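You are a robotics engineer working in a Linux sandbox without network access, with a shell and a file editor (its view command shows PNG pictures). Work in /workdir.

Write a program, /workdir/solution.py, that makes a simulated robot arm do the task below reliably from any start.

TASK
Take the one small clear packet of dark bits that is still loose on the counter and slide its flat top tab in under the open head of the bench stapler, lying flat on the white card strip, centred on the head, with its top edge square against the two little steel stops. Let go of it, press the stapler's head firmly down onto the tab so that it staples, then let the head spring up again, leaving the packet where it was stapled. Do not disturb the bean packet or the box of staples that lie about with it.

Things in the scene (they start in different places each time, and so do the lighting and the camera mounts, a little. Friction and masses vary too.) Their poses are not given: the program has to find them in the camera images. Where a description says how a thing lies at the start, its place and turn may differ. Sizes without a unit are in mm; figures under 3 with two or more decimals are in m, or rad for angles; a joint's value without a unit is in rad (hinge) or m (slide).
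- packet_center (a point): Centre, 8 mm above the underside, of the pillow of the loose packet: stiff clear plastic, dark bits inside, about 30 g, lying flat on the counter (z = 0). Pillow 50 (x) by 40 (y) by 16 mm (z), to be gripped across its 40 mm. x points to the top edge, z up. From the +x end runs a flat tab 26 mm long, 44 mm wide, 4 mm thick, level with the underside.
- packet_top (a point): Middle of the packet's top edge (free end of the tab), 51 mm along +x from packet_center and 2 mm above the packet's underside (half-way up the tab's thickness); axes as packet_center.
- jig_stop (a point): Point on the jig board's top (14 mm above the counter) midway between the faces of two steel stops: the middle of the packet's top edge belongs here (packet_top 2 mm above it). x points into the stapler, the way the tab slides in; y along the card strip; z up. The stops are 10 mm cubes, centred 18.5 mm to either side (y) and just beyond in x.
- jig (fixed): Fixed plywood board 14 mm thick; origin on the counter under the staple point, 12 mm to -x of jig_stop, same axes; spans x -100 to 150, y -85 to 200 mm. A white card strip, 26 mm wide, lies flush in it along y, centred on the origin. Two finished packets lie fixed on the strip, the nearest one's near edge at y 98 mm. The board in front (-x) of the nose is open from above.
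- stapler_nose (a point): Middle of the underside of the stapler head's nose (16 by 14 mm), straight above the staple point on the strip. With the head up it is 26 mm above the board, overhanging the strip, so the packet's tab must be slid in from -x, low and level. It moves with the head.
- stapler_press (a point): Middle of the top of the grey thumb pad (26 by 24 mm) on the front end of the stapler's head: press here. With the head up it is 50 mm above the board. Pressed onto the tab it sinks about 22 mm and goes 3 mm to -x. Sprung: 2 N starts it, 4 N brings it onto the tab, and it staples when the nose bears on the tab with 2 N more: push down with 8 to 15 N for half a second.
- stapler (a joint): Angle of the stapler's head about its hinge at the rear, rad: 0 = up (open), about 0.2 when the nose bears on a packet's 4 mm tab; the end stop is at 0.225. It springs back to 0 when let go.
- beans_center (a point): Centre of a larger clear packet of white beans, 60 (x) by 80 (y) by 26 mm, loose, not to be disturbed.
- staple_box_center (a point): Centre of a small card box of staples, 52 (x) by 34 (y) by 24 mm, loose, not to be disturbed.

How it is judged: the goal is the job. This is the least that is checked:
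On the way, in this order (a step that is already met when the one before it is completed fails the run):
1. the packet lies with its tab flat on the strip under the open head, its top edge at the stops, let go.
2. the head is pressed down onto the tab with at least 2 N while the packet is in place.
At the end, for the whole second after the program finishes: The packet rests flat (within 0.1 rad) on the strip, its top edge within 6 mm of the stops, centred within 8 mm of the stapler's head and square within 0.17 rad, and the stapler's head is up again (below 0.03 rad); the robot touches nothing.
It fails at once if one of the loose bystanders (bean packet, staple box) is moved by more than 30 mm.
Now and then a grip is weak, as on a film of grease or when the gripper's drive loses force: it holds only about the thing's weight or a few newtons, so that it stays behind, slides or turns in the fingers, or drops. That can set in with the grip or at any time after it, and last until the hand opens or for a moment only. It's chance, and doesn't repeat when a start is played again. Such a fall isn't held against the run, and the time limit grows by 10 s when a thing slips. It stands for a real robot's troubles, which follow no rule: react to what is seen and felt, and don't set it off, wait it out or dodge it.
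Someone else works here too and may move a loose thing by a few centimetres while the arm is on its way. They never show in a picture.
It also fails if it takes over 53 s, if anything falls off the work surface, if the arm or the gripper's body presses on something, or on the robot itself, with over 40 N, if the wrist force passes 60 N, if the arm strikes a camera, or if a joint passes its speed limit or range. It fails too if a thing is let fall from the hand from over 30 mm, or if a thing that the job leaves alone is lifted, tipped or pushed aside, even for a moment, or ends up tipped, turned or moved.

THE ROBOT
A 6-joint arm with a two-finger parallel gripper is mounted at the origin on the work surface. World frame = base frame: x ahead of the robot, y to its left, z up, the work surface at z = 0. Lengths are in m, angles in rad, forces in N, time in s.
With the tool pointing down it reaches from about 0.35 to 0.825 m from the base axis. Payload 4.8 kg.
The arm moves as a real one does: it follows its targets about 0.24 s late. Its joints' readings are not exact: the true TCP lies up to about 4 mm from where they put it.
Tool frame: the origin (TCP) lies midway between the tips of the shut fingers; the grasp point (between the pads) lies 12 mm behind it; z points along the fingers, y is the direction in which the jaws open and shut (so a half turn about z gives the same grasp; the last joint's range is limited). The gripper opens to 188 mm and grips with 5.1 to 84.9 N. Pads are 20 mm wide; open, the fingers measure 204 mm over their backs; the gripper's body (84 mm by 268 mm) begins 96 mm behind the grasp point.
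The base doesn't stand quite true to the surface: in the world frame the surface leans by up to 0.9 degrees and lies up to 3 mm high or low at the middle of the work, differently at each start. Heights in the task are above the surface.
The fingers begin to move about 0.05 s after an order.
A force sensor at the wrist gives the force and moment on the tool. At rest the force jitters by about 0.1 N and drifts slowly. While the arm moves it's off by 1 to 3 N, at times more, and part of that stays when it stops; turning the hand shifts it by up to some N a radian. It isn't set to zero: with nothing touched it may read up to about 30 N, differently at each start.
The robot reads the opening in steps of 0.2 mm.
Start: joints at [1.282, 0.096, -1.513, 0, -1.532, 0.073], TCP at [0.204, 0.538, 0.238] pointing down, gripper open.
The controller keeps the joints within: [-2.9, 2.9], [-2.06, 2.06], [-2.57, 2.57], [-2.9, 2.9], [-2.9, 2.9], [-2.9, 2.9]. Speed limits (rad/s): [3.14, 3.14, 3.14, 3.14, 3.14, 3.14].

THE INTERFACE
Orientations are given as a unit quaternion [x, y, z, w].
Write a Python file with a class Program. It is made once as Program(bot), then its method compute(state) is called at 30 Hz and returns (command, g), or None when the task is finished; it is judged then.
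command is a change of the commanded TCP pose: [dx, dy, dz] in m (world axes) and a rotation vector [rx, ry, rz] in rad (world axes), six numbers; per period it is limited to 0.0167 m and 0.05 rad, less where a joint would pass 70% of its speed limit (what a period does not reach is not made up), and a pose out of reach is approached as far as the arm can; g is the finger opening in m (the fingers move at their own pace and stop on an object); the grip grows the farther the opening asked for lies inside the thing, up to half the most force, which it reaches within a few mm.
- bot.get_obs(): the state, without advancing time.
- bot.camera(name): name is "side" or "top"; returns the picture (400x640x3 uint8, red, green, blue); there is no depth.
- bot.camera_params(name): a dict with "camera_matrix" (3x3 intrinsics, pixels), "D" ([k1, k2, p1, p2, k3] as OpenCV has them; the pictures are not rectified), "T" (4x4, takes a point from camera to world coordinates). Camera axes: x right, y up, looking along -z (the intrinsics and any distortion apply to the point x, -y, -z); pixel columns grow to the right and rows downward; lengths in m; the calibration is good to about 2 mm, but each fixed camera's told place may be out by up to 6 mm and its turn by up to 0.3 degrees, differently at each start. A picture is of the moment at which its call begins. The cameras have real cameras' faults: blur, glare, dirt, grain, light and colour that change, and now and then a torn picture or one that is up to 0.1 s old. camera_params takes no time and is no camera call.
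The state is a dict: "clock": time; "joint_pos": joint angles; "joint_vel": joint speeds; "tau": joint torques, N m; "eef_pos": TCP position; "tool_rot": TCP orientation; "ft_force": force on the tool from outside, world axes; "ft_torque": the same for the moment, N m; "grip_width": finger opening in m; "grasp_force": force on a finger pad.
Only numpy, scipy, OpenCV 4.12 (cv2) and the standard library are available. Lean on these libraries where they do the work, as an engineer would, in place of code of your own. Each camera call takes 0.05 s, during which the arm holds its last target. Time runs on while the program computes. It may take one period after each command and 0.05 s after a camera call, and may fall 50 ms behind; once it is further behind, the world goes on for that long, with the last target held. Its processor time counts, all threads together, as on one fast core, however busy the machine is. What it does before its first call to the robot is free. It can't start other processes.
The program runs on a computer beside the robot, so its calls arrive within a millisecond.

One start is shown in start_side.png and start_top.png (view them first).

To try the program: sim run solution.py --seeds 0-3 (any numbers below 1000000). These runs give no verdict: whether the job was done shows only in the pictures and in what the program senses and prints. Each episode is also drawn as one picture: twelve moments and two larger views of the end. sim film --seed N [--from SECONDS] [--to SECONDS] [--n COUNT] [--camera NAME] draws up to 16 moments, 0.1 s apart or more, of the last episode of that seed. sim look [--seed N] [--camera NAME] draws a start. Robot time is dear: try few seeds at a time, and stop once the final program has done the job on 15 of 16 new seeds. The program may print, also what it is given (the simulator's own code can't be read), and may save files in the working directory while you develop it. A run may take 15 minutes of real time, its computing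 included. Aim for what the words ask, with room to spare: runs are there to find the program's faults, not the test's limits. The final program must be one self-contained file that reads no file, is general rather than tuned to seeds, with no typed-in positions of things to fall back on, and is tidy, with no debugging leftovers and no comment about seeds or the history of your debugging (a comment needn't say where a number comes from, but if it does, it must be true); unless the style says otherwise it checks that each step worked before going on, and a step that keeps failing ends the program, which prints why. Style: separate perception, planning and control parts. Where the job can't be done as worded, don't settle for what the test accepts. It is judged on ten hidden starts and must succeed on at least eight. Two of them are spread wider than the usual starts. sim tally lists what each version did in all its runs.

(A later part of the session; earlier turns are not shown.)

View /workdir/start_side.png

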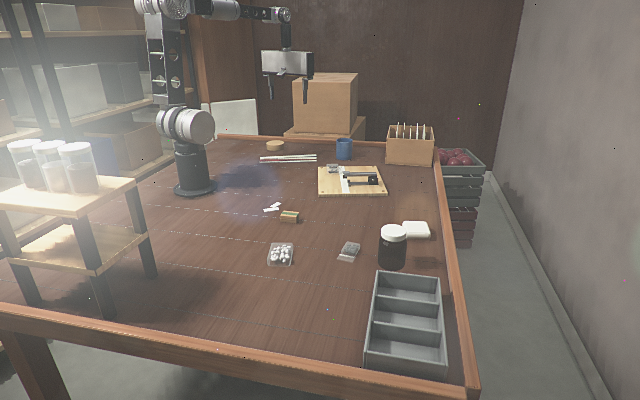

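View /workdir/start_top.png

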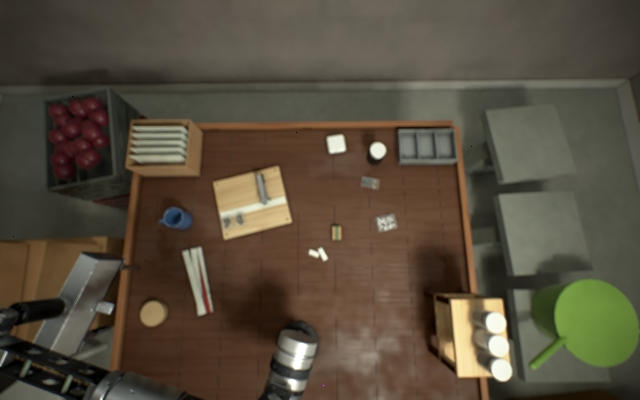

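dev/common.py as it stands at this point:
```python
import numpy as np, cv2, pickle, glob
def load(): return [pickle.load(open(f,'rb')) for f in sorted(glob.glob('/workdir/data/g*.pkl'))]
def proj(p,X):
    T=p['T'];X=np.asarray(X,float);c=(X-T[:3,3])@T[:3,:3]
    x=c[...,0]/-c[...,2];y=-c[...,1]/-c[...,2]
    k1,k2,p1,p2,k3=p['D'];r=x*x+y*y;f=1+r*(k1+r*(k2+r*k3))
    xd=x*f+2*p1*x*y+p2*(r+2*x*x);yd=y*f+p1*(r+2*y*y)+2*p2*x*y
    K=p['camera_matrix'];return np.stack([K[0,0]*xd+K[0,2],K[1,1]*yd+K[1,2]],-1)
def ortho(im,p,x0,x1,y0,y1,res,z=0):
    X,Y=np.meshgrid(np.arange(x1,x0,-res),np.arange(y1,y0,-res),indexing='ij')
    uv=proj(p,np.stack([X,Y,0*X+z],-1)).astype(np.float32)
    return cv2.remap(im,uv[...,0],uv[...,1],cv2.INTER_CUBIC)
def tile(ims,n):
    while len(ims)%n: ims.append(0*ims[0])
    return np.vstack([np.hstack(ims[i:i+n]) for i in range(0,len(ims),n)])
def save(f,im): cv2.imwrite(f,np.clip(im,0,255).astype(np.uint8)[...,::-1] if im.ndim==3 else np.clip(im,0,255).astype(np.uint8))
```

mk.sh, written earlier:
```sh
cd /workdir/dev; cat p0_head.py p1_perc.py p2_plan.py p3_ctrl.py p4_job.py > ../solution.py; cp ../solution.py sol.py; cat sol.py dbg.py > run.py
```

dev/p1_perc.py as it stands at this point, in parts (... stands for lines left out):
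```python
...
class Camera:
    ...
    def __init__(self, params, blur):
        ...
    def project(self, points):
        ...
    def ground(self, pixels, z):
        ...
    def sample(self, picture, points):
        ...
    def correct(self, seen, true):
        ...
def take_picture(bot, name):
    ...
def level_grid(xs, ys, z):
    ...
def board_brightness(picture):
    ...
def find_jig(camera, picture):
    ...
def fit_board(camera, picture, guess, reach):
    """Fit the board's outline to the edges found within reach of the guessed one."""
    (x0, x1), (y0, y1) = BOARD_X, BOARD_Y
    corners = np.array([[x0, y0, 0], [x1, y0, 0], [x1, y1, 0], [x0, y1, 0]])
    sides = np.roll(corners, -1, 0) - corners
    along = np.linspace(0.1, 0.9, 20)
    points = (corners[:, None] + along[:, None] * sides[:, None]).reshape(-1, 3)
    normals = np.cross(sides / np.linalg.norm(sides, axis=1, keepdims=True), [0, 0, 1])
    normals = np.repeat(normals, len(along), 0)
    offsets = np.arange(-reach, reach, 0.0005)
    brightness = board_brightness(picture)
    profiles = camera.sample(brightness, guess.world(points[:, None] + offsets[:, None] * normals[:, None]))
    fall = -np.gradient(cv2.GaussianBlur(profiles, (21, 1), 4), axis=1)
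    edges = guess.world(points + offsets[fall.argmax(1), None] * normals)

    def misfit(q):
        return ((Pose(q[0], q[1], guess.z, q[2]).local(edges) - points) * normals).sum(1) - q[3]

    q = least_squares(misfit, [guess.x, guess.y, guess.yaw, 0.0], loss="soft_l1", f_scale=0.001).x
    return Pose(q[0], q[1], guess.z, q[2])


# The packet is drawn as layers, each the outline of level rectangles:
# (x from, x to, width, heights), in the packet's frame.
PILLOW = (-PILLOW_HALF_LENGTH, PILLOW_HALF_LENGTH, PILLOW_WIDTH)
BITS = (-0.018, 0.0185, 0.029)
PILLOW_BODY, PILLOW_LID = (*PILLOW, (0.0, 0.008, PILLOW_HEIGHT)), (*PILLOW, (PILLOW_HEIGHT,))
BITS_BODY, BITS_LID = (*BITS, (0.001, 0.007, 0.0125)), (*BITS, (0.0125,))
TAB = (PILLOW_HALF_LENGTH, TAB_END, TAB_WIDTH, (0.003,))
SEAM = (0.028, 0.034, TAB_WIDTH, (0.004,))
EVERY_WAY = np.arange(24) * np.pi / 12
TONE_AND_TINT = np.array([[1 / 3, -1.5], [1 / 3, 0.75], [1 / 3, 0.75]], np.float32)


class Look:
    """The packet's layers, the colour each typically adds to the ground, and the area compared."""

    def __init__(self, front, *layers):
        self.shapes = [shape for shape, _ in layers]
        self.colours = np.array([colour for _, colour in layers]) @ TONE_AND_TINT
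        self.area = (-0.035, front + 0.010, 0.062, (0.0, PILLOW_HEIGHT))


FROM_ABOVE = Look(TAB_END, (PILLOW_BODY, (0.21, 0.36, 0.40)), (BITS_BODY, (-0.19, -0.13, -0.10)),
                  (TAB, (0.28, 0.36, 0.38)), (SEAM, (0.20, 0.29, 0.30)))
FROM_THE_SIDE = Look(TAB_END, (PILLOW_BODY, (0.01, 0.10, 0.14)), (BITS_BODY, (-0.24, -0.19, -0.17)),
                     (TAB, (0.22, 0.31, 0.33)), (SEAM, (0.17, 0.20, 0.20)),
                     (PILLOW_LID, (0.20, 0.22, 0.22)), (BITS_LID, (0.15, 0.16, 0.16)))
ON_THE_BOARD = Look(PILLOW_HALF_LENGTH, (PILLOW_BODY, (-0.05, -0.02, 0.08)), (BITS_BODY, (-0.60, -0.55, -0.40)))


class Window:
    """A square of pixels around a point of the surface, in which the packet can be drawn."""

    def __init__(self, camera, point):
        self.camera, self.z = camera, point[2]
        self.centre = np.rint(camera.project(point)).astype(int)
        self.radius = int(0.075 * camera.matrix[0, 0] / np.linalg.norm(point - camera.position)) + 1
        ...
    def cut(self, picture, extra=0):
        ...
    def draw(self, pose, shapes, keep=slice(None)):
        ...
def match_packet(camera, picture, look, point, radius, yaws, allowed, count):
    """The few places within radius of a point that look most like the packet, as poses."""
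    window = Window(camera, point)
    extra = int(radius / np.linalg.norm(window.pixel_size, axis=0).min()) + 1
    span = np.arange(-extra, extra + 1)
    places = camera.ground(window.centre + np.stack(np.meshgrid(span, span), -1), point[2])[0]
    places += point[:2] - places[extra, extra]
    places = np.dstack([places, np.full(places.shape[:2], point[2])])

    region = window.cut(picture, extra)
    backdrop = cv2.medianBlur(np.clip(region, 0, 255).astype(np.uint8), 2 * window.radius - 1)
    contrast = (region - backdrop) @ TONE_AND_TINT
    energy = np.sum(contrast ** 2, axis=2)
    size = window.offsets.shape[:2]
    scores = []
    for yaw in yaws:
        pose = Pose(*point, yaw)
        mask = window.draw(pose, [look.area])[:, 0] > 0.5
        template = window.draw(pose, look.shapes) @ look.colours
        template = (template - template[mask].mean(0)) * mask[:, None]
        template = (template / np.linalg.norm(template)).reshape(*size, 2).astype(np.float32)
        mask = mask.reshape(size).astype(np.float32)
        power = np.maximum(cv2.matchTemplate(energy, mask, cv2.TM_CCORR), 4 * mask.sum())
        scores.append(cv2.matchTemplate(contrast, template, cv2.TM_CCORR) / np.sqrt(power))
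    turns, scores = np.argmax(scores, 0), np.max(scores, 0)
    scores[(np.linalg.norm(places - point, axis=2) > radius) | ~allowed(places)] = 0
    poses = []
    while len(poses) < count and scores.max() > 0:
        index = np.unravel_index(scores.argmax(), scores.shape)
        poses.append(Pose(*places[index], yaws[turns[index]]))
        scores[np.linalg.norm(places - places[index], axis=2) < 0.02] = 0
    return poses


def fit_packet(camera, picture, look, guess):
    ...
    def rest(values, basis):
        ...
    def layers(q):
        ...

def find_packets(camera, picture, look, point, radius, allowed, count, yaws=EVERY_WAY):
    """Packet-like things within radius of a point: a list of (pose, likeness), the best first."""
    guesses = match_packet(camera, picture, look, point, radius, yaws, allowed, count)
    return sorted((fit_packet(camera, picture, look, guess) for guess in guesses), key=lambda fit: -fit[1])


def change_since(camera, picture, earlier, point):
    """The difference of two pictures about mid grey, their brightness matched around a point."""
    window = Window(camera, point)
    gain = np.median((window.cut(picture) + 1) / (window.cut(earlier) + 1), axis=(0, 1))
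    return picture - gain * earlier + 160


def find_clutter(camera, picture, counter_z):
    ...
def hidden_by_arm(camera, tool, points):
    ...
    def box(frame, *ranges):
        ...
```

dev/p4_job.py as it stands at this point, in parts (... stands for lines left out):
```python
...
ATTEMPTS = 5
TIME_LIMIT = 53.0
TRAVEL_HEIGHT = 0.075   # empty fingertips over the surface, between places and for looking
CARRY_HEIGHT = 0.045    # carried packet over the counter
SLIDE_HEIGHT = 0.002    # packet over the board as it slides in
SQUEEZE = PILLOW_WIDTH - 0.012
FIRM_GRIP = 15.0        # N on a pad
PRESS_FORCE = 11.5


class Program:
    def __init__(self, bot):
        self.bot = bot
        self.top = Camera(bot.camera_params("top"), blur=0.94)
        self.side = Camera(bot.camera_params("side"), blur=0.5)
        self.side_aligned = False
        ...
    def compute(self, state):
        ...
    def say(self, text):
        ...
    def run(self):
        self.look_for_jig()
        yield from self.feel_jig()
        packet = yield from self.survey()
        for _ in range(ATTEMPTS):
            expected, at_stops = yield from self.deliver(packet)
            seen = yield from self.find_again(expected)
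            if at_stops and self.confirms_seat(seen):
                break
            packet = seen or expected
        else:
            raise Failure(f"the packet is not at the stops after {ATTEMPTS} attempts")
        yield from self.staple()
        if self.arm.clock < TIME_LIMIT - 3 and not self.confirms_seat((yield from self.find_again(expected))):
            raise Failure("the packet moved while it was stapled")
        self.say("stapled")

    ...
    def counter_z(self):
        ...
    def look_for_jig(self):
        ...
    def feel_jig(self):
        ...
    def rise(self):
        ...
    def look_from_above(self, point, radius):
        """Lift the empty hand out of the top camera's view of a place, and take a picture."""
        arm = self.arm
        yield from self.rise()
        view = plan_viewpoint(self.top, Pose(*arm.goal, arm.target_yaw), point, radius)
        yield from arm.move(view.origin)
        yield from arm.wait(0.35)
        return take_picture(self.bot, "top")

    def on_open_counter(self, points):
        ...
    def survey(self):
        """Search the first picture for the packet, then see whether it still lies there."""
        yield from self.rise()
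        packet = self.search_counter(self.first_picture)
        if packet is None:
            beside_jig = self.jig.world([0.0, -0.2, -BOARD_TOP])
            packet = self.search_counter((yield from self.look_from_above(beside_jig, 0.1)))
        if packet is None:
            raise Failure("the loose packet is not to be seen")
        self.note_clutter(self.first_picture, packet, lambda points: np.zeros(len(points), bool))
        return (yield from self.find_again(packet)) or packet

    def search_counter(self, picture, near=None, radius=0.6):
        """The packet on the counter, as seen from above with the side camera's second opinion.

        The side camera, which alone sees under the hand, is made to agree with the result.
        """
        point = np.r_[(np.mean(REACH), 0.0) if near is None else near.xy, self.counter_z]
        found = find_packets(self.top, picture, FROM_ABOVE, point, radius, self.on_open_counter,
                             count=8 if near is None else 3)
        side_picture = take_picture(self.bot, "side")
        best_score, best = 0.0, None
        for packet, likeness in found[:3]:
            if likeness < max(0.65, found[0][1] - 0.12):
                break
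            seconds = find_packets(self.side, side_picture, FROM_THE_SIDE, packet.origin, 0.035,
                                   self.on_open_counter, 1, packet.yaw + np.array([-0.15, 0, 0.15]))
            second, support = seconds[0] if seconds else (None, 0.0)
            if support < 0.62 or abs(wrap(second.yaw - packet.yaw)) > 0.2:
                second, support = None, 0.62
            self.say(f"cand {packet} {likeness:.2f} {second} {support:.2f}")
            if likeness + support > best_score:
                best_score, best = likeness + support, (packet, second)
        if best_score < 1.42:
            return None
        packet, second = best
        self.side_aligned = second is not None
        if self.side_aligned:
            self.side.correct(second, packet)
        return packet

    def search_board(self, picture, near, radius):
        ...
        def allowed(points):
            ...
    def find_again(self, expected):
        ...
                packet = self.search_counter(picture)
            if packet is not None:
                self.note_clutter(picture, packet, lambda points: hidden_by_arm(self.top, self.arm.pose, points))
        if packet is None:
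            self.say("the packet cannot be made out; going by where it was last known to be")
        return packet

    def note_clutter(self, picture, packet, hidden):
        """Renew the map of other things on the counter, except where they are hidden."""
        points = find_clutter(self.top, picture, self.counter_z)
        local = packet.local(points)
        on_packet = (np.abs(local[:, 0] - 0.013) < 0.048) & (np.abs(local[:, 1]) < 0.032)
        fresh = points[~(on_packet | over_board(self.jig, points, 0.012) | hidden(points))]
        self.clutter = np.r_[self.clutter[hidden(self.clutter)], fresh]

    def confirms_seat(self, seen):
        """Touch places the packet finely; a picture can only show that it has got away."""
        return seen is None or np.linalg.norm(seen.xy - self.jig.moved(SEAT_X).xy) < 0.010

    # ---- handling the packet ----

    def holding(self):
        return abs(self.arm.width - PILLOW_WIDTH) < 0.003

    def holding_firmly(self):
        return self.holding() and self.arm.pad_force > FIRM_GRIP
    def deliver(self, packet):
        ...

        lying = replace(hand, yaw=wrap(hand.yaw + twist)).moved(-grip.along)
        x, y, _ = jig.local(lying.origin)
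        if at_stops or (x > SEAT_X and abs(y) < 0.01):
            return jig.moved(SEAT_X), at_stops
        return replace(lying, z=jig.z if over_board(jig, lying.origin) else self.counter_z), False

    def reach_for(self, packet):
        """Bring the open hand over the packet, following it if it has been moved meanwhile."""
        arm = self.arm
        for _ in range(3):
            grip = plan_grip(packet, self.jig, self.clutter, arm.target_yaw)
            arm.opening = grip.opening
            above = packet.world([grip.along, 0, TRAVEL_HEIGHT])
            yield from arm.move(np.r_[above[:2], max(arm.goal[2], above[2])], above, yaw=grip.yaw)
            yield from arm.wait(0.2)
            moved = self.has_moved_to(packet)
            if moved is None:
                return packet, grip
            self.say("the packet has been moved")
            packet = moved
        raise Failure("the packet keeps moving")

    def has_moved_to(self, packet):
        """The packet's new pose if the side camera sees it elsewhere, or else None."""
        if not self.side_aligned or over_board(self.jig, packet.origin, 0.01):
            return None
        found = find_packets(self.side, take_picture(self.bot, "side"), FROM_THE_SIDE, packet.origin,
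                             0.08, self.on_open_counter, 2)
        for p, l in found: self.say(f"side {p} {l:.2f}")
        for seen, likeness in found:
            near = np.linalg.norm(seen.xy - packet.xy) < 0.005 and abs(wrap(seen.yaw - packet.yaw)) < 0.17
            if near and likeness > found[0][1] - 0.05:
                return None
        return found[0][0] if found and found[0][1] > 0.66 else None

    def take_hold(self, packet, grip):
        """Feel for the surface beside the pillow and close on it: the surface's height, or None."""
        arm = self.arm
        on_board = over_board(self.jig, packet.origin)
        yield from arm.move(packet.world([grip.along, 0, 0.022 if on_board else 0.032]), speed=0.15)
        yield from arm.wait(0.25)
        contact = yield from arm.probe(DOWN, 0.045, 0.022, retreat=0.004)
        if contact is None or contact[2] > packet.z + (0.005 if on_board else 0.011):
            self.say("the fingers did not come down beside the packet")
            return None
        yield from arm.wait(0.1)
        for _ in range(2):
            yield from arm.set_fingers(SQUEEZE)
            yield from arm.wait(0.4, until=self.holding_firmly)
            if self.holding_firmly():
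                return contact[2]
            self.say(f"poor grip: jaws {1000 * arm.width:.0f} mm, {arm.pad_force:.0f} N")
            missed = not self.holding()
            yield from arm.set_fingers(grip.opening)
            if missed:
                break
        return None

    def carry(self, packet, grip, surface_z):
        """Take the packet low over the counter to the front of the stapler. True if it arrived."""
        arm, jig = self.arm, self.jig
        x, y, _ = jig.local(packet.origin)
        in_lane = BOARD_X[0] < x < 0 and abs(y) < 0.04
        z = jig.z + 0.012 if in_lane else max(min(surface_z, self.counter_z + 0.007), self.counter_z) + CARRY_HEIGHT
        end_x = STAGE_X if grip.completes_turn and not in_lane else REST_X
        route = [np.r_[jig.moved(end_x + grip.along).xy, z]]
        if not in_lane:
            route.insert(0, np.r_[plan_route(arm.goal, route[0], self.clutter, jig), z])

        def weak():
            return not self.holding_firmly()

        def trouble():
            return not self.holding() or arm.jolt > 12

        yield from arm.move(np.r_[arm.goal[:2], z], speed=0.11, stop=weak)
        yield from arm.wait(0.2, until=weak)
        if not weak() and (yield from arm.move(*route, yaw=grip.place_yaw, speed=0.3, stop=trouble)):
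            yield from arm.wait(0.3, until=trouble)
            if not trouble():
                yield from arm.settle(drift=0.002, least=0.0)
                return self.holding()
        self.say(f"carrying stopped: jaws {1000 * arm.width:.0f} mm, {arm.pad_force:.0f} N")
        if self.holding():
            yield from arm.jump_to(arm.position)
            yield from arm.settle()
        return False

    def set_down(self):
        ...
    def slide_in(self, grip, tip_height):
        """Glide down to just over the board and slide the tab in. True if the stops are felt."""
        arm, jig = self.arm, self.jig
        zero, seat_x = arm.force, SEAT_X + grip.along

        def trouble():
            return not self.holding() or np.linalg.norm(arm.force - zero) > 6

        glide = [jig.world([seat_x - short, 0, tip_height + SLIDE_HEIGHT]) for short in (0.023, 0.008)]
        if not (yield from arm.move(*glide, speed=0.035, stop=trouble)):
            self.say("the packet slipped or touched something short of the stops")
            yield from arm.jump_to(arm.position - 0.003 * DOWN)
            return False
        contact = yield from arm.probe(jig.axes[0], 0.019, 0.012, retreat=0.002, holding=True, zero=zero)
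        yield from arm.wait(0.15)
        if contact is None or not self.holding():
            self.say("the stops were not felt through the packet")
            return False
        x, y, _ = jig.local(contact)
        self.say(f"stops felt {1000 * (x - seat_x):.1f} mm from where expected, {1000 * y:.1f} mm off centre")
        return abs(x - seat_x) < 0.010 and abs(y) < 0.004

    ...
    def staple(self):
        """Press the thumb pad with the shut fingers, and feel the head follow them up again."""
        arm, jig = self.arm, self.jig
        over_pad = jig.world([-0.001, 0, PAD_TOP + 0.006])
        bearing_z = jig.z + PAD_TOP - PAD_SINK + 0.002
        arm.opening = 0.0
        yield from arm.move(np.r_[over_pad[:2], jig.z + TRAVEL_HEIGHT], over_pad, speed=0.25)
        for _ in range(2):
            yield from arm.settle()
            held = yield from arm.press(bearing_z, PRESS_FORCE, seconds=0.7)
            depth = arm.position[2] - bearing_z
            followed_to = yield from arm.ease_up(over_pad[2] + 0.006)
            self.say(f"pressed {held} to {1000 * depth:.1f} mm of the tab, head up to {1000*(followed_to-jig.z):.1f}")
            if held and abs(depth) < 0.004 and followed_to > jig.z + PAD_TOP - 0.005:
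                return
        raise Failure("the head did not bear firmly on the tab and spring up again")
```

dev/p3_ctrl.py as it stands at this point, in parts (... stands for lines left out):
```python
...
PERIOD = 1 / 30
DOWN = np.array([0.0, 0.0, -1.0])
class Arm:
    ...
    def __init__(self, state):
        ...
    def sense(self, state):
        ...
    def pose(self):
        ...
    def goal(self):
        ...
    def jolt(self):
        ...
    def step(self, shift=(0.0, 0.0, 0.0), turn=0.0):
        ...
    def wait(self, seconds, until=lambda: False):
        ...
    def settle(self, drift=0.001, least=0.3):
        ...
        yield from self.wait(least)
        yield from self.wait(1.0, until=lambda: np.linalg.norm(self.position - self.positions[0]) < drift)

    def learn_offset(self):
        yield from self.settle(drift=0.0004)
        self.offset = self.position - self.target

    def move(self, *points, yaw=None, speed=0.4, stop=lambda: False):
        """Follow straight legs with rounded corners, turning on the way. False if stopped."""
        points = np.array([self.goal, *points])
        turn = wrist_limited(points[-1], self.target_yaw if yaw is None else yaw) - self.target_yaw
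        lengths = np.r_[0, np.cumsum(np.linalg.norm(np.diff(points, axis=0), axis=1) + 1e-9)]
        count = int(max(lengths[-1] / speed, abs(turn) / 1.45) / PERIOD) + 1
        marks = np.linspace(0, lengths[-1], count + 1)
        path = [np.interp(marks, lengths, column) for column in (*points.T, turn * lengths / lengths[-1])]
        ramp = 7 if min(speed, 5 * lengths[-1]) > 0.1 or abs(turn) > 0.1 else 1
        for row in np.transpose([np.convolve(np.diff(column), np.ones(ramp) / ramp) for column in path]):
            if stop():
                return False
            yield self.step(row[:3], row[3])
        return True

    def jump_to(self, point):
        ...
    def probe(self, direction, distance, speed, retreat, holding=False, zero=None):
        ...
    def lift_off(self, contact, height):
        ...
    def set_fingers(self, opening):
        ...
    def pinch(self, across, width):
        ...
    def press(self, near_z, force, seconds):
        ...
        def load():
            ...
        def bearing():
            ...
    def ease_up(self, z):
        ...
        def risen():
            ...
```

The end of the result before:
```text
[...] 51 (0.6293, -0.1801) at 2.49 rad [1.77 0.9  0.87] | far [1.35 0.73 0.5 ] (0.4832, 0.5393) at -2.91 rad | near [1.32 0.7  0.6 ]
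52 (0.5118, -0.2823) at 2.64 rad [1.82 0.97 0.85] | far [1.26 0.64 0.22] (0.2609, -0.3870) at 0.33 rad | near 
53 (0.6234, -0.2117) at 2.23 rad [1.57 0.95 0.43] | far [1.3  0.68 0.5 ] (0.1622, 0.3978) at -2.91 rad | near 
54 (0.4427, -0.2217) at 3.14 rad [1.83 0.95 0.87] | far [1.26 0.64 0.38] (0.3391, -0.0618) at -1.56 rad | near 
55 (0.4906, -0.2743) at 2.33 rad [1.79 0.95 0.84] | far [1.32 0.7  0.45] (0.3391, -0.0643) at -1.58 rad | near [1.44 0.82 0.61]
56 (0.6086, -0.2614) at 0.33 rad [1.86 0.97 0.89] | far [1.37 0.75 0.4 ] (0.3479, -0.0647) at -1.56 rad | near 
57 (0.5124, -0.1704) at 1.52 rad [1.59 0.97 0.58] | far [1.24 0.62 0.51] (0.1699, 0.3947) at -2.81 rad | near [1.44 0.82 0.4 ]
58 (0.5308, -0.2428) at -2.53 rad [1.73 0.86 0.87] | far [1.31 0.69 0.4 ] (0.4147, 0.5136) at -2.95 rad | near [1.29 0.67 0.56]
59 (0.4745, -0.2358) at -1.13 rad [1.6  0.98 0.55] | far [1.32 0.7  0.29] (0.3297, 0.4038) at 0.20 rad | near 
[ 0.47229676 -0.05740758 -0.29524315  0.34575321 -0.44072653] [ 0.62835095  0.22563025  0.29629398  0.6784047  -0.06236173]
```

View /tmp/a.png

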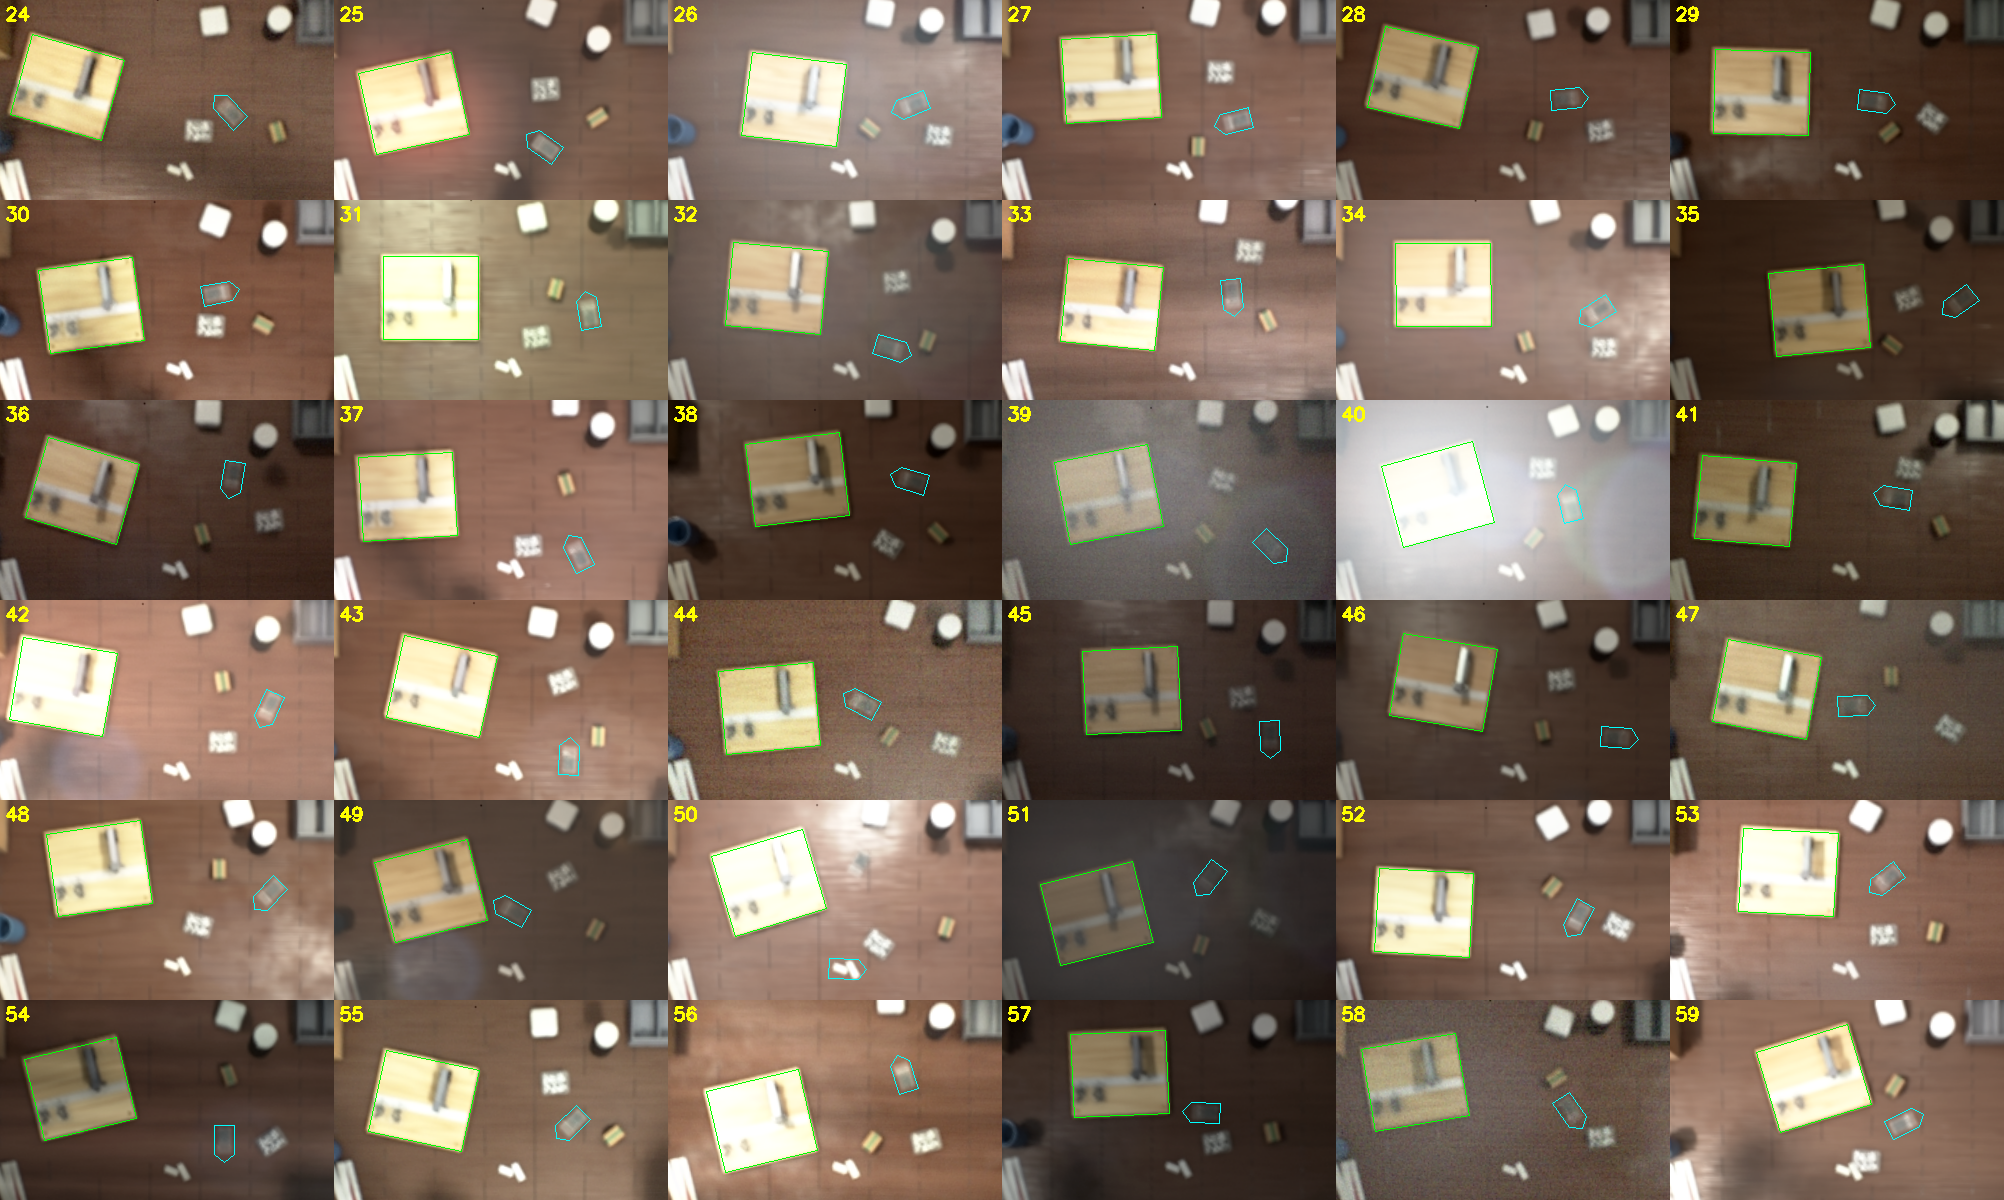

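```bash
cd /workdir/dev; cat > t5.py <<'E'
from common import *
import sol
from sol import *
D=load()
class B:
    def __init__(s,d):s.d=d;s.k=0
    def camera(s,n):s.k+=1;return s.d[n][s.k%3]
ims=[]
for i,xy in((50,(.665,-.125)),(53,(.623,-.212)),(57,(.512,-.17)),(59,(.474,-.236)),(39,(.422,-.344))):
    d=D[i];top=Camera(d['top_p'],.94);side=Camera(d['side_p'],.5)
    a=take_picture(B(d),'top');b=take_picture(B(d),'side');al=lambda p:np.ones(p.shape[:-1],bool)
    for c,im,lk in((top,a,FROM_ABOVE),(side,b,FROM_THE_SIDE)):
        print(i,[(str(p),round(l,2)) for p,l in find_packets(c,im,lk,np.r_[xy,0],.05,al,3)])
        u,v=c.project([*xy,0]).astype(int);ims.append(cv2.resize(im[v-30:v+30,u-30:u+30],None,fx=6,fy=6,interpolation=cv2.INTER_CUBIC))
save('/tmp/a.png',tile(ims[::2]+ims[1::2],5))
E
python3 t5.py
```

View /tmp/a.png

```text
50 [('(0.6661, -0.1291) at 2.57 rad', np.float64(0.67)), ('(0.6675, -0.1310) at 2.52 rad', np.float64(0.66)), ('(0.6277, -0.1101) at 3.14 rad', np.float64(0.47))]
50 [('(0.6636, -0.1262) at 2.61 rad', np.float64(0.87)), ('(0.6330, -0.1260) at 0.75 rad', np.float64(0.68)), ('(0.6412, -0.1240) at 0.42 rad', np.float64(0.66))]
53 [('(0.6236, -0.2115) at 2.23 rad', np.float64(0.95)), ('(0.6087, -0.1934) at -0.87 rad', np.float64(0.76)), ('(0.6044, -0.1872) at 0.38 rad', np.float64(0.52))]
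53 [('(0.6225, -0.2183) at 2.23 rad', np.float64(0.48)), ('(0.6050, -0.2034) at 2.73 rad', np.float64(0.38)), ('(0.5764, -0.2041) at 0.76 rad', np.float64(0.31))]
57 [('(0.5124, -0.1704) at 1.52 rad', np.float64(0.97)), ('(0.5135, -0.1455) at -1.59 rad', np.float64(0.82)), ('(0.5131, -0.1412) at -0.17 rad', np.float64(0.52))]
57 [('(0.5111, -0.1831) at 1.55 rad', np.float64(0.59)), ('(0.5106, -0.1824) at 1.53 rad', np.float64(0.57)), ('(0.5345, -0.1711) at 2.81 rad', np.float64(0.39))]
59 [('(0.4749, -0.2358) at -1.13 rad', np.float64(0.98)), ('(0.4746, -0.2358) at -1.13 rad', np.float64(0.98)), ('(0.4843, -0.2566) at 1.99 rad', np.float64(0.79))]
59 [('(0.4748, -0.2179) at -1.15 rad', np.float64(0.56)), ('(0.4768, -0.2214) at -2.94 rad', np.float64(0.47)), ('(0.4702, -0.2024) at -2.80 rad', np.float64(0.34))]
39 [('(0.4221, -0.3444) at -2.34 rad', np.float64(0.77)), ('(0.4227, -0.3446) at -2.36 rad', np.float64(0.77)), ('(0.4067, -0.3600) at 0.75 rad', np.float64(0.68))]
39 [('(0.4241, -0.3506) at -2.35 rad', np.float64(0.88)), ('(0.4334, -0.3573) at 2.30 rad', np.float64(0.72)), ('(0.4065, -0.3872) at 2.39 rad', np.float64(0.47))]
```

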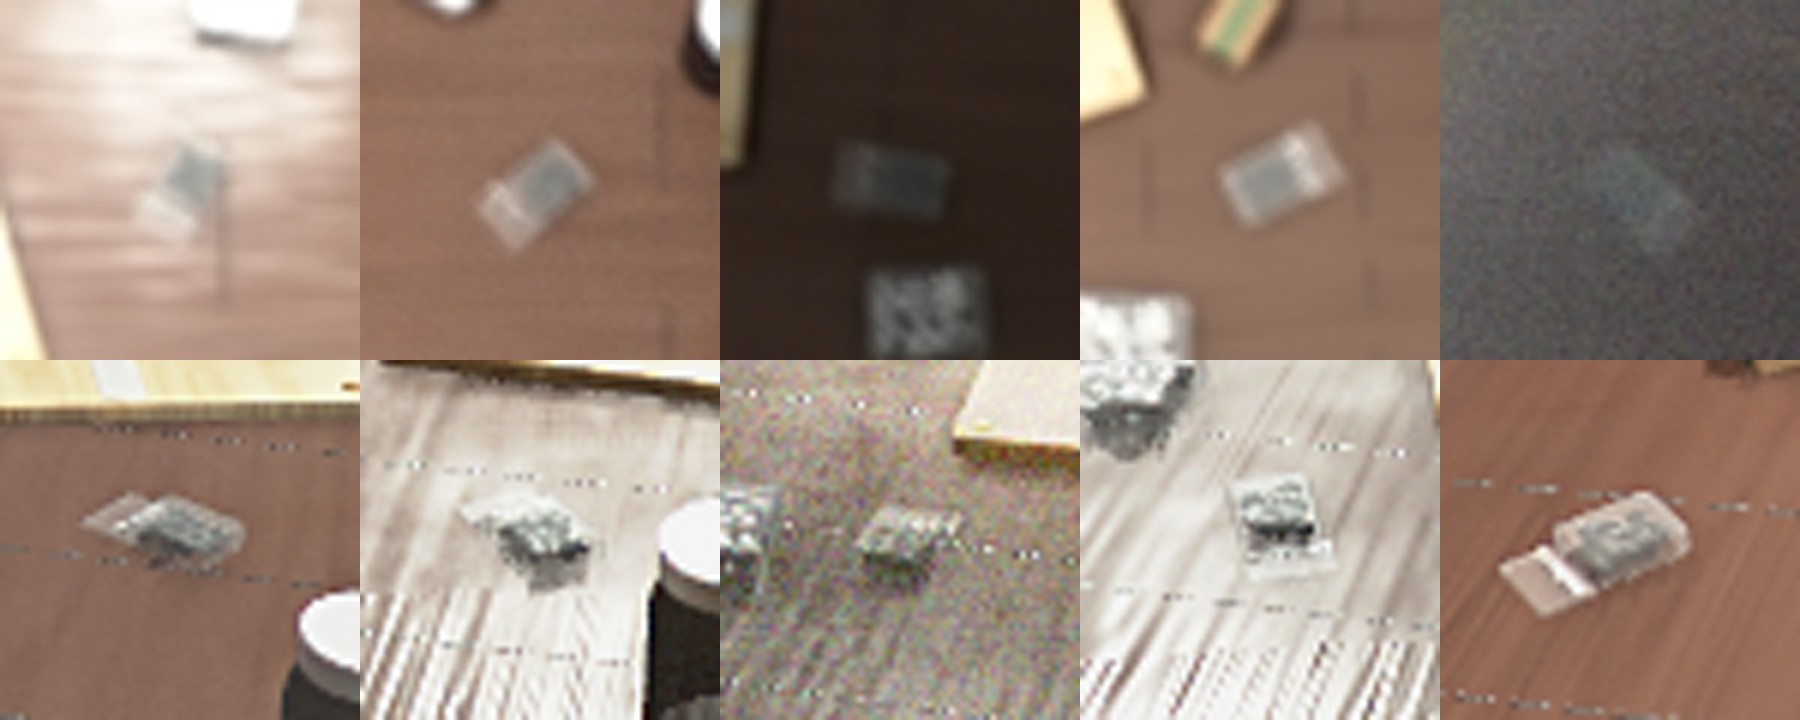

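```bash
cd /workdir/dev; python3 - <<'E'
s=open('p1_perc.py').read()
s=s.replace('''    """The packet's layers, the colour each typically adds to the ground, and the area compared."""

    def __init__(self, front, *layers):''','''    """The packet's layers with the colour each typically adds to the ground.

    Pictures are compared in two channels mixed from red, green and blue, up to x = front.
    """

    def __init__(self, channels, front, *layers):
        self.channels = np.array(channels, np.float32).T''')
s=s.replace("in layers]) @ TONE_AND_TINT","in layers]) @ self.channels")
s=s.replace("TONE_AND_TINT = np.array([[1 / 3, -1.5], [1 / 3, 0.75], [1 / 3, 0.75]], np.float32)",
"TONE_AND_RED = [(1 / 3, 1 / 3, 1 / 3), (1.5, -0.75, -0.75)]\nTONE_AND_YELLOW = [(0.15, 0.15, 0.15), (0.75, 0.75, -1.5)]")
s=s.replace("@ TONE_AND_TINT","@ look.channels")
i=s.index("FROM_ABOVE = ");j=s.index("class Window")
s=s[:i]+'''FROM_ABOVE = Look(TONE_AND_RED, TAB_END,
                  (PILLOW_BODY, (0.21, 0.36, 0.40)), (BITS_BODY, (-0.19, -0.13, -0.10)),
                  (TAB, (0.28, 0.36, 0.38)), (SEAM, (0.20, 0.29, 0.30)))
FROM_THE_SIDE = Look(TONE_AND_RED, TAB_END,
                     (PILLOW_BODY, (0.01, 0.10, 0.14)), (BITS_BODY, (-0.24, -0.19, -0.17)),
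                     (TAB, (0.22, 0.31, 0.33)), (SEAM, (0.17, 0.20, 0.20)),
                     (PILLOW_LID, (0.20, 0.22, 0.22)), (BITS_LID, (0.15, 0.16, 0.16)))
ON_THE_BOARD = Look(TONE_AND_YELLOW, PILLOW_HALF_LENGTH,
                    (PILLOW_BODY, (-0.05, -0.02, 0.08)), (BITS_BODY, (-0.60, -0.55, -0.40)))


'''+s[j:]
s=s.replace('''def change_since''','''def find_in_both(lead, other, point, radius, allowed, count):
    """Search one view (camera, picture, look) and ask the other for a second opinion.

    Returns (the sum of the two likenesses, pose in the lead view, pose in the other or None).
    """
    found = find_packets(*lead, point, radius, allowed, count)
    best = (0.0, None, None)
    for packet, likeness in found[:3]:
        if likeness < max(CHANCE_LIKENESS, found[0][1] - 0.12):
            break
        seconds = find_packets(*other, packet.origin, 0.035, allowed, 1, packet.yaw + np.array([-0.15, 0, 0.15]))
        second, support = seconds[0] if seconds else (None, 0.0)
        if support < CHANCE_LIKENESS or abs(wrap(second.yaw - packet.yaw)) > 0.2:
            second, support = None, CHANCE_LIKENESS
        if likeness + support > best[0]:
            best = (likeness + support, packet, second)
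    return best


def change_since''')
s=s.replace("EVERY_WAY = np","CHANCE_LIKENESS = 0.6   # what other things reach\nEVERY_WAY = np")
open('p1_perc.py','w').write(s)
E
sh mk.sh; cat > t6.py <<'E'
import pickle,sys,glob
from common import *
import sol
from sol import *
np.set_printoptions(precision=2,suppress=True,linewidth=200)
R=[pickle.load(open(f,'rb')) for f in sorted(glob.glob('../data/r*.pkl'))[2:]]
al=lambda p:np.ones(p.shape[:-1],bool)
for raw in(0,1):
 for tone,cols in((.33,0),(.15,0),(.15,1),(.08,1)):
  L=Look([(tone,)*3,(.75,.75,-1.5)],.025,*([(PILLOW_BODY, (-0.05, -0.02, 0.08)), (BITS_BODY, (-0.60, -0.55, -0.40))],[(PILLOW_BODY, (-0.05, -0.02, 0.15)), (BITS_BODY, (-0.60, -0.53, -0.38))])[cols])
  o=[]
  for log,pics,j,cp in R:
    j=Pose(*j);P=[p for p in pics if p[0]=='top'];c=Camera(cp['top'],.94);c.position=P[-1][4];s=j.moved(SEAT_X)
    for p in P[-2:]:
        a=p[2].astype(np.float32);ch=a if raw else change_since(c,a,P[0][2].astype(np.float32),s.origin)
        q,l=find_packets(c,ch,L,s.origin,.04,al,2,s.yaw+np.linspace(-.5,.5,5))[0];o.append([*(s.local(q.origin)[:2]*1e3),wrap(q.yaw-s.yaw),l])
  o=np.array(o);print(raw,tone,cols,'mean',o.mean(0),'sd',o.std(0),'pair',np.abs(o[::2]-o[1::2]).max(0),'min',o.min(0))
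E
python3 t6.py
```

```text
0 0.33 0 mean [-1.39 -2.24 -0.01  0.92] sd [1.96 2.12 0.08 0.04] pair [2.92 1.16 0.13 0.06] min [-5.73 -4.57 -0.12  0.84]
0 0.15 0 mean [-1.01 -1.85 -0.02  0.95] sd [1.53 2.07 0.05 0.02] pair [1.57 1.15 0.07 0.01] min [-4.93 -3.91 -0.11  0.92]
0 0.15 1 mean [-1.01 -1.85 -0.02  0.95] sd [1.53 2.07 0.05 0.03] pair [1.57 1.15 0.07 0.01] min [-4.93 -3.91 -0.11  0.89]
0 0.08 1 mean [-1.05 -1.61 -0.02  0.96] sd [1.47 2.08 0.05 0.02] pair [1.48 1.26 0.07 0.01] min [-4.83 -4.06 -0.12  0.91]
1 0.33 0 mean [-0.67 -2.53 -0.04  0.88] sd [2.56 2.31 0.09 0.05] pair [3.55 0.82 0.21 0.07] min [-6.38 -4.94 -0.33  0.74]
1 0.15 0 mean [ 1.92 -1.87  0.    0.85] sd [3.85 2.21 0.07 0.04] pair [3.52 0.87 0.12 0.04] min [-4.39 -3.93 -0.15  0.77]
1 0.15 1 mean [ 1.92 -1.87  0.    0.85] sd [3.85 2.21 0.07 0.05] pair [3.52 0.87 0.12 0.03] min [-4.39 -3.93 -0.15  0.74]
1 0.08 1 mean [ 3.2  -1.66  0.    0.87] sd [3.23 2.09 0.05 0.04] pair [4.24 0.96 0.12 0.08] min [-4.75 -3.84 -0.14  0.8 ]
```

```bash
cd /workdir/dev; python3 - <<'E'
s=open('p4_job.py').read()
i=s.index("    def search_counter");j=s.index("    def note_clutter")
s=s[:i]+'''    def search_counter(self, picture, near=None):
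        """The packet on the counter, near a pose or anywhere, or None.

        The top camera leads unless glare or grain defeats it. The side camera, which alone
        sees under the hand, is made to agree with the result.
        """
        top = (self.top, picture, FROM_ABOVE)
        side = (self.side, take_picture(self.bot, "side"), FROM_THE_SIDE)
        if near is None:
            whole = (np.array([np.mean(REACH), 0.0, self.counter_z]), 0.6, self.on_open_counter, 8)
            tiles = level_grid([0.42, 0.62], [-0.45, -0.25, -0.05, 0.15], self.counter_z).reshape(-1, 3)
            parts = [(point, 0.15, self.on_open_counter, 2) for point in tiles]
        else:
            whole = (np.r_[near.xy, self.counter_z], 0.10, self.on_open_counter, 3)
            parts = [whole]
        score, from_top, from_side = find_in_both(top, side, *whole)
        if score < SURE_SCORE:
            for part in parts:
                other_score, other_side, other_top = find_in_both(side, top, *part)
                if other_score > score and other_top is not None:
                    score, from_top, from_side = other_score, other_top, other_side
        if score < LEAST_SCORE:
            return None
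        self.side_aligned = from_side is not None
        if self.side_aligned:
            self.side.correct(from_side, from_top)
        return from_top

    def search_board(self, picture, near, radius, least_likeness=0.8):
        """The packet on the pale board, or None. Only its bits show, so near gives the rough heading."""
        point = np.r_[near.xy, self.jig.z]
        change = change_since(self.top, picture, self.first_picture, point)

        def allowed(points):
            return over_board(self.jig, points, 0.01) & ~hidden_by_arm(self.top, self.arm.pose, points)

        found = find_packets(self.top, change, ON_THE_BOARD, point, radius, allowed, 2,
                             near.yaw + np.linspace(-0.5, 0.5, 5))
        if not found or found[0][1] < least_likeness:
            return None
        packet = found[0][0]
        return packet if abs(wrap(packet.yaw - near.yaw)) < 0.8 else replace(packet, yaw=near.yaw)

    def find_again(self, expected):
        """Look from above for the packet near where it should be, and take it to be there if unseen."""
        near_board = over_board(self.jig, expected.origin, 0.06)
        well_on_board = over_board(self.jig, expected.origin, -0.02)
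        picture = yield from self.look_from_above(expected.origin, 0.04 if well_on_board else 0.07)
        packet = self.search_board(picture, expected, 0.08) if near_board else None
        if packet is None:
            packet = self.search_counter(picture, expected)
            if packet is None and near_board:
                packet = self.search_board(picture, expected, 0.05, CHANCE_LIKENESS)
            if packet is None and not well_on_board:
                packet = self.search_counter(picture)
        if packet is None:
            self.say("the packet cannot be made out; going by where it was last known to be")
            return expected
        if not over_board(self.jig, packet.origin):
            self.note_clutter(picture, packet, lambda points: hidden_by_arm(self.top, self.arm.pose, points))
        return packet

    def check_seat(self):
        """Touch places the packet finely; this looks whether it has got away. Its pose if so."""
        seat = self.jig.moved(SEAT_X)
        seen = self.search_board((yield from self.look_from_above(seat.origin, 0.04)), seat, 0.05)
        if seen is None:
            self.say("the packet does not show against the board; going by touch alone")
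            return None
        x, y, _ = seat.local(seen.origin)
        self.say(f"packet seen {1000 * x:.1f}, {1000 * y:.1f} mm from its place")
        return seen if np.hypot(x, y) > 0.010 else None

'''+s[j:]
i=s.index("    def confirms_seat");j=s.index("    # ---- handling")
s=s[:i]+s[j:]
i=s.index("            expected, at_stops =");j=s.index('        self.say("stapled")')
s=s[:i]+'''            expected, at_stops = yield from self.deliver(packet)
            packet = yield from (self.check_seat() if at_stops else self.find_again(expected))
            if packet is None:
                break
        else:
            raise Failure(f"the packet is not at the stops after {ATTEMPTS} attempts")
        yield from self.staple()
        if self.arm.clock < TIME_LIMIT - 3 and (yield from self.check_seat()) is not None:
            raise Failure("the packet moved while it was stapled")
'''+s[j:]
s=s.replace("return (yield from self.find_again(packet)) or packet","return (yield from self.find_again(packet))")
s=s.replace("PRESS_FORCE = 11.5\n","PRESS_FORCE = 11.5\nSURE_SCORE, LEAST_SCORE = 1.56, 1.42    # sums of both cameras' likenesses\n")
i=s.index("    def reach_for");j=s.index("    def take_hold")
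s=s[:i]+'''    def reach_for(self, packet):
        """Bring the open hand over the packet, making sure that it has not been moved meanwhile."""
        arm = self.arm
        looked_twice = False
        for _ in range(4):
            grip = plan_grip(packet, self.jig, self.clutter, arm.target_yaw)
            arm.opening = grip.opening
            above = packet.world([grip.along, 0, TRAVEL_HEIGHT])
            yield from arm.move(np.r_[above[:2], max(arm.goal[2], above[2])], above, yaw=grip.yaw)
            yield from arm.arrive()
            if over_board(self.jig, packet.origin, 0.01):
                return packet, grip
            seen = self.look_under_hand(packet)
            if seen is None:
                if looked_twice:
                    return packet, grip
                self.say("the side camera cannot confirm the packet; looking again from above")
                packet, looked_twice = (yield from self.find_again(packet)), True
            elif np.linalg.norm(seen.xy - packet.xy) < 0.005:
                return packet, grip
            else:
                self.say("the packet has been moved")
                packet = seen
        raise Failure("the packet keeps moving")

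    def look_under_hand(self, packet):
        """The packet as the side camera sees it, lying about the same way round, or None."""
        if not self.side_aligned:
            return None
        found = find_packets(self.side, take_picture(self.bot, "side"), FROM_THE_SIDE, packet.origin,
                             0.08, self.on_open_counter, 2, packet.yaw + np.linspace(-0.3, 0.3, 3))
        if not found:
            return None
        seen, likeness = found[0]
        in_place = np.linalg.norm(seen.xy - packet.xy) < 0.005
        convincing = likeness > (CHANCE_LIKENESS if in_place else 0.76)
        return seen if convincing and abs(wrap(seen.yaw - packet.yaw)) < 0.2 else None

'''+s[j:]
s=s.replace("""                yield from arm.settle(drift=0.002, least=0.0)
""","""                yield from arm.arrive(least=0.0)
""")
s=s.replace("yield from arm.move(view.origin)","yield from arm.move(view.origin, speed=0.3)")
s=s.replace("abs(y) < 0.004","abs(y) < 0.005")
s=s.replace('''            self.say(f"pressed {held} to {1000 * depth:.1f} mm of the tab, head up to {1000*(followed_to-jig.z):.1f}")
''','''            self.say(f"press {'held' if held else 'not held'} {1000 * depth:.1f} mm from the depth of a tab; "
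                     f"head back up to {1000 * (followed_to - jig.z):.0f} mm")
''')
s=s.replace("z = jig.z + 0.012 if in_lane else max(min(surface_z, self.counter_z + 0.007), self.counter_z) + CARRY_HEIGHT","z = jig.z + 0.012 if in_lane else self.counter_z + np.clip(surface_z - self.counter_z, 0, 0.007) + CARRY_HEIGHT")
open('p4_job.py','w').write(s)
s=open('p3_ctrl.py').read()
s=s.replace('''    def move(self''','''    def arrive(self, least=0.3):
        """Come to rest at the goal, making up any travel that the controller has dropped."""
        yield from self.settle(0.002, least)
        goal, yaw = self.goal, self.target_yaw
        if np.linalg.norm(self.position - goal) > 0.008 or abs(self.yaw - yaw) > 0.06:
            yield from self.learn_offset()
            self.target_yaw = self.yaw
            yield from self.move(goal, yaw=yaw, speed=0.1)
            yield from self.settle()

    def move(self''')
s=s.replace('''        count = int(max(lengths[-1] / speed, abs(turn) / 1.45) / PERIOD) + 1
''','''        swing = np.arctan2(points[-1, 1], points[-1, 0]) - np.arctan2(points[0, 1], points[0, 0])
        count = int(max(lengths[-1] / speed, abs(turn) / 1.45, abs(turn - swing) / 1.7) / PERIOD) + 1
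''')
open('p3_ctrl.py','w').write(s)
E
sh mk.sh; cat > t7.py <<'E'
from common import *
from sol import *
import time
for i,d in enumerate(load()):
    class B:
        k=0
        def camera(s,n):s.k+=1;return d[n][s.k%3]
        def camera_params(s,n):return d[n+'_p']
        def get_obs(s):return d['state']
    P=Program(B());P.look_for_jig();t=time.process_time();p=P.search_counter(P.first_picture);t=time.process_time()-t
    P.note_clutter(P.first_picture,p,lambda q:np.zeros(len(q),bool));g=plan_grip(p,P.jig,P.clutter,P.jig.yaw)
    st=P.jig.moved(STAGE_X);c=plan_route(p.origin,st.origin,P.clutter,P.jig)
    L=np.linalg.norm(c-p.xy)+np.linalg.norm(c-st.xy)
    print(i,p,P.side_aligned,P.look_under_hand(p) is not None,'%.1fs'%t,g.along,round(g.opening,3),g.completes_turn,'%.2f %.2f'%(L,np.linalg.norm(p.xy-st.xy)))
E
OMP_NUM_THREADS=1 python3 t7.py
```

```text
0 (0.5933, -0.3082) at 1.51 rad True True 1.1s 0.0 0.068 True 0.40 0.36
1 (0.4807, -0.0624) at -2.79 rad True True 0.9s 0.0 0.068 True 0.25 0.25
2 (0.3795, -0.3183) at 2.24 rad True True 0.8s 0.0 0.068 False 0.45 0.40
3 (0.4748, -0.0787) at 0.35 rad True True 1.0s 0.0 0.068 True 0.29 0.29
4 (0.6239, -0.1334) at -0.80 rad True True 1.1s 0.005 0.052 True 0.45 0.29
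5 (0.4658, -0.2038) at -1.03 rad True True 0.8s 0.0 0.068 True 0.38 0.30
6 (0.4044, -0.4407) at -1.77 rad True True 0.8s 0.0 0.068 True 0.67 0.67
7 (0.5826, -0.2817) at 2.17 rad True True 1.0s 0.0 0.068 True 0.41 0.38
8 (0.5310, -0.3118) at -1.43 rad True True 0.9s 0.0 0.068 True 0.46 0.43
9 (0.4253, -0.1231) at 0.39 rad True True 0.8s 0.0 0.068 True 0.29 0.29
10 (0.5575, -0.2779) at -2.05 rad True True 0.8s 0.0 0.068 True 0.39 0.33
11 (0.3634, -0.2504) at -0.80 rad True True 0.8s 0.0 0.068 True 0.41 0.40
12 (0.4951, -0.1063) at -2.20 rad True True 0.8s 0.0 0.068 True 0.35 0.34
13 (0.4801, -0.1408) at -0.25 rad True True 0.9s 0.0 0.068 True 0.37 0.35
14 (0.6784, -0.1130) at 2.07 rad True True 0.9s 0.0 0.068 True 0.39 0.34
15 (0.5598, -0.2363) at -2.37 rad True True 0.8s 0.0 0.068 True 0.59 0.33
16 (0.5202, -0.1538) at 2.45 rad True True 0.8s 0.0 0.068 True 0.37 0.36
17 (0.5651, -0.2817) at -1.41 rad True True 0.7s 0.0 0.064 True 0.40 0.39
18 (0.4516, -0.2233) at -0.42 rad True True 0.7s 0.0 0.064 True 0.49 0.34
19 (0.5870, -0.3002) at 1.24 rad True True 0.8s 0.0 0.068 True 0.47 0.47
20 (0.4425, -0.1095) at -0.15 rad True True 0.9s 0.0 0.068 True 0.36 0.36
21 (0.5383, -0.3529) at -0.08 rad True True 1.0s 0.0 0.068 True 0.42 0.41
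22 (0.5725, -0.3322) at 1.54 rad True True 0.8s 0.0 0.068 True 0.35 0.35
23 (0.5658, -0.3326) at 2.07 rad True True 0.8s 0.0 0.068 True 0.43 0.39
24 (0.5055, -0.2472) at 0.75 rad True True 0.8s 0.0 0.068 True 0.60 0.47
25 (0.4022, -0.1925) at 0.95 rad True True 0.8s 0.0 0.068 True 0.33 0.33
26 (0.5411, -0.2946) at 1.93 rad True True 0.8s 0.0 0.068 True 0.43 0.34
27 (0.4908, -0.2639) at 1.82 rad True True 0.9s 0.0 0.068 True 0.33 0.32
28 (0.5534, -0.2266) at -1.48 rad True True 0.8s 0.0 0.068 True 0.39 0.39
29 (0.5483, -0.1468) at -1.71 rad True True 0.8s 0.0 0.068 True 0.29 0.28
30 (0.5682, -0.1877) at -1.38 rad True True 0.7s 0.0 0.068 True 0.32 0.32
31 (0.4983, -0.3159) at 0.18 rad True True 0.7s 0.0 0.068 True 0.42 0.42
32 (0.4107, -0.2026) at -1.88 rad True True 0.8s 0.0 0.068 True 0.29 0.29
33 (0.5802, -0.2372) at -3.03 rad True True 0.8s 0.0 0.068 True 0.36 0.35
34 (0.5244, -0.3456) at 2.13 rad True True 0.8s 0.0 0.056 True 0.42 0.42
35 (0.5552, -0.4311) at 2.22 rad True True 0.8s 0.0 0.068 False 0.52 0.39
36 (0.6339, -0.2487) at 2.98 rad True True 1.0s 0.0 0.068 True 0.50 0.46
37 (0.3750, -0.2883) at 0.47 rad True True 1.3s 0.0 0.068 True 0.55 0.46
38 (0.6045, -0.2921) at 1.28 rad True True 1.0s 0.0 0.068 True 0.30 0.30
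39 (0.4221, -0.3443) at -2.34 rad True True 1.4s 0.0 0.068 True 0.44 0.40
40 (0.5203, -0.2552) at 0.25 rad True True 1.3s 0.0 0.068 True 0.32 0.32
41 (0.5566, -0.2386) at 1.40 rad True True 1.0s 0.0 0.06 True 0.44 0.43
42 (0.5411, -0.3614) at 2.69 rad True True 1.1s 0.0 0.068 True 0.60 0.59
43 (0.3591, -0.2539) at -0.03 rad True True 1.1s 0.0 0.068 True 0.37 0.37
44 (0.5335, -0.1445) at 1.08 rad True True 0.9s 0.0 0.068 True 0.28 0.25
45 (0.4554, -0.3519) at -3.12 rad True True 0.9s 0.0 0.068 True 0.43 0.35
46 (0.4400, -0.3767) at -1.66 rad True True 0.8s 0.0 0.068 True 0.53 0.47
47 (0.5334, -0.0858) at -1.54 rad True True 0.9s 0.0 0.068 True 0.29 0.22
48 (0.5815, -0.3677) at 2.37 rad True True 1.0s 0.0 0.068 False 0.45 0.45
49 (0.5104, -0.0966) at 1.04 rad True True 1.0s 0.0 0.068 True 0.18 0.18
50 (0.6674, -0.1309) at 2.54 rad True True 4.1s 0.0 0.052 True 0.46 0.24
51 (0.6293, -0.1801) at 2.49 rad True True 1.2s 0.0 0.068 True 0.34 0.34
52 (0.5118, -0.2823) at 2.64 rad True True 1.2s 0.0 0.068 True 0.43 0.43
53 (0.6234, -0.2117) at 2.23 rad False False 4.5s 0.0 0.068 True 0.31 0.27
54 (0.4427, -0.2217) at 3.14 rad True True 1.3s 0.0 0.068 True 0.35 0.35
55 (0.4906, -0.2743) at 2.33 rad True True 1.1s 0.0 0.068 True 0.44 0.43
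56 (0.6086, -0.2614) at 0.33 rad True True 1.4s 0.0 0.068 True 0.43 0.41
57 (0.5124, -0.1704) at 1.52 rad False False 1.1s 0.0 0.068 True 0.21 0.21
58 (0.5308, -0.2428) at -2.53 rad True True 1.3s 0.0 0.068 True 0.38 0.38
59 (0.4745, -0.2358) at -1.13 rad False False 1.3s 0.0 0.068 True 0.19 0.18
```

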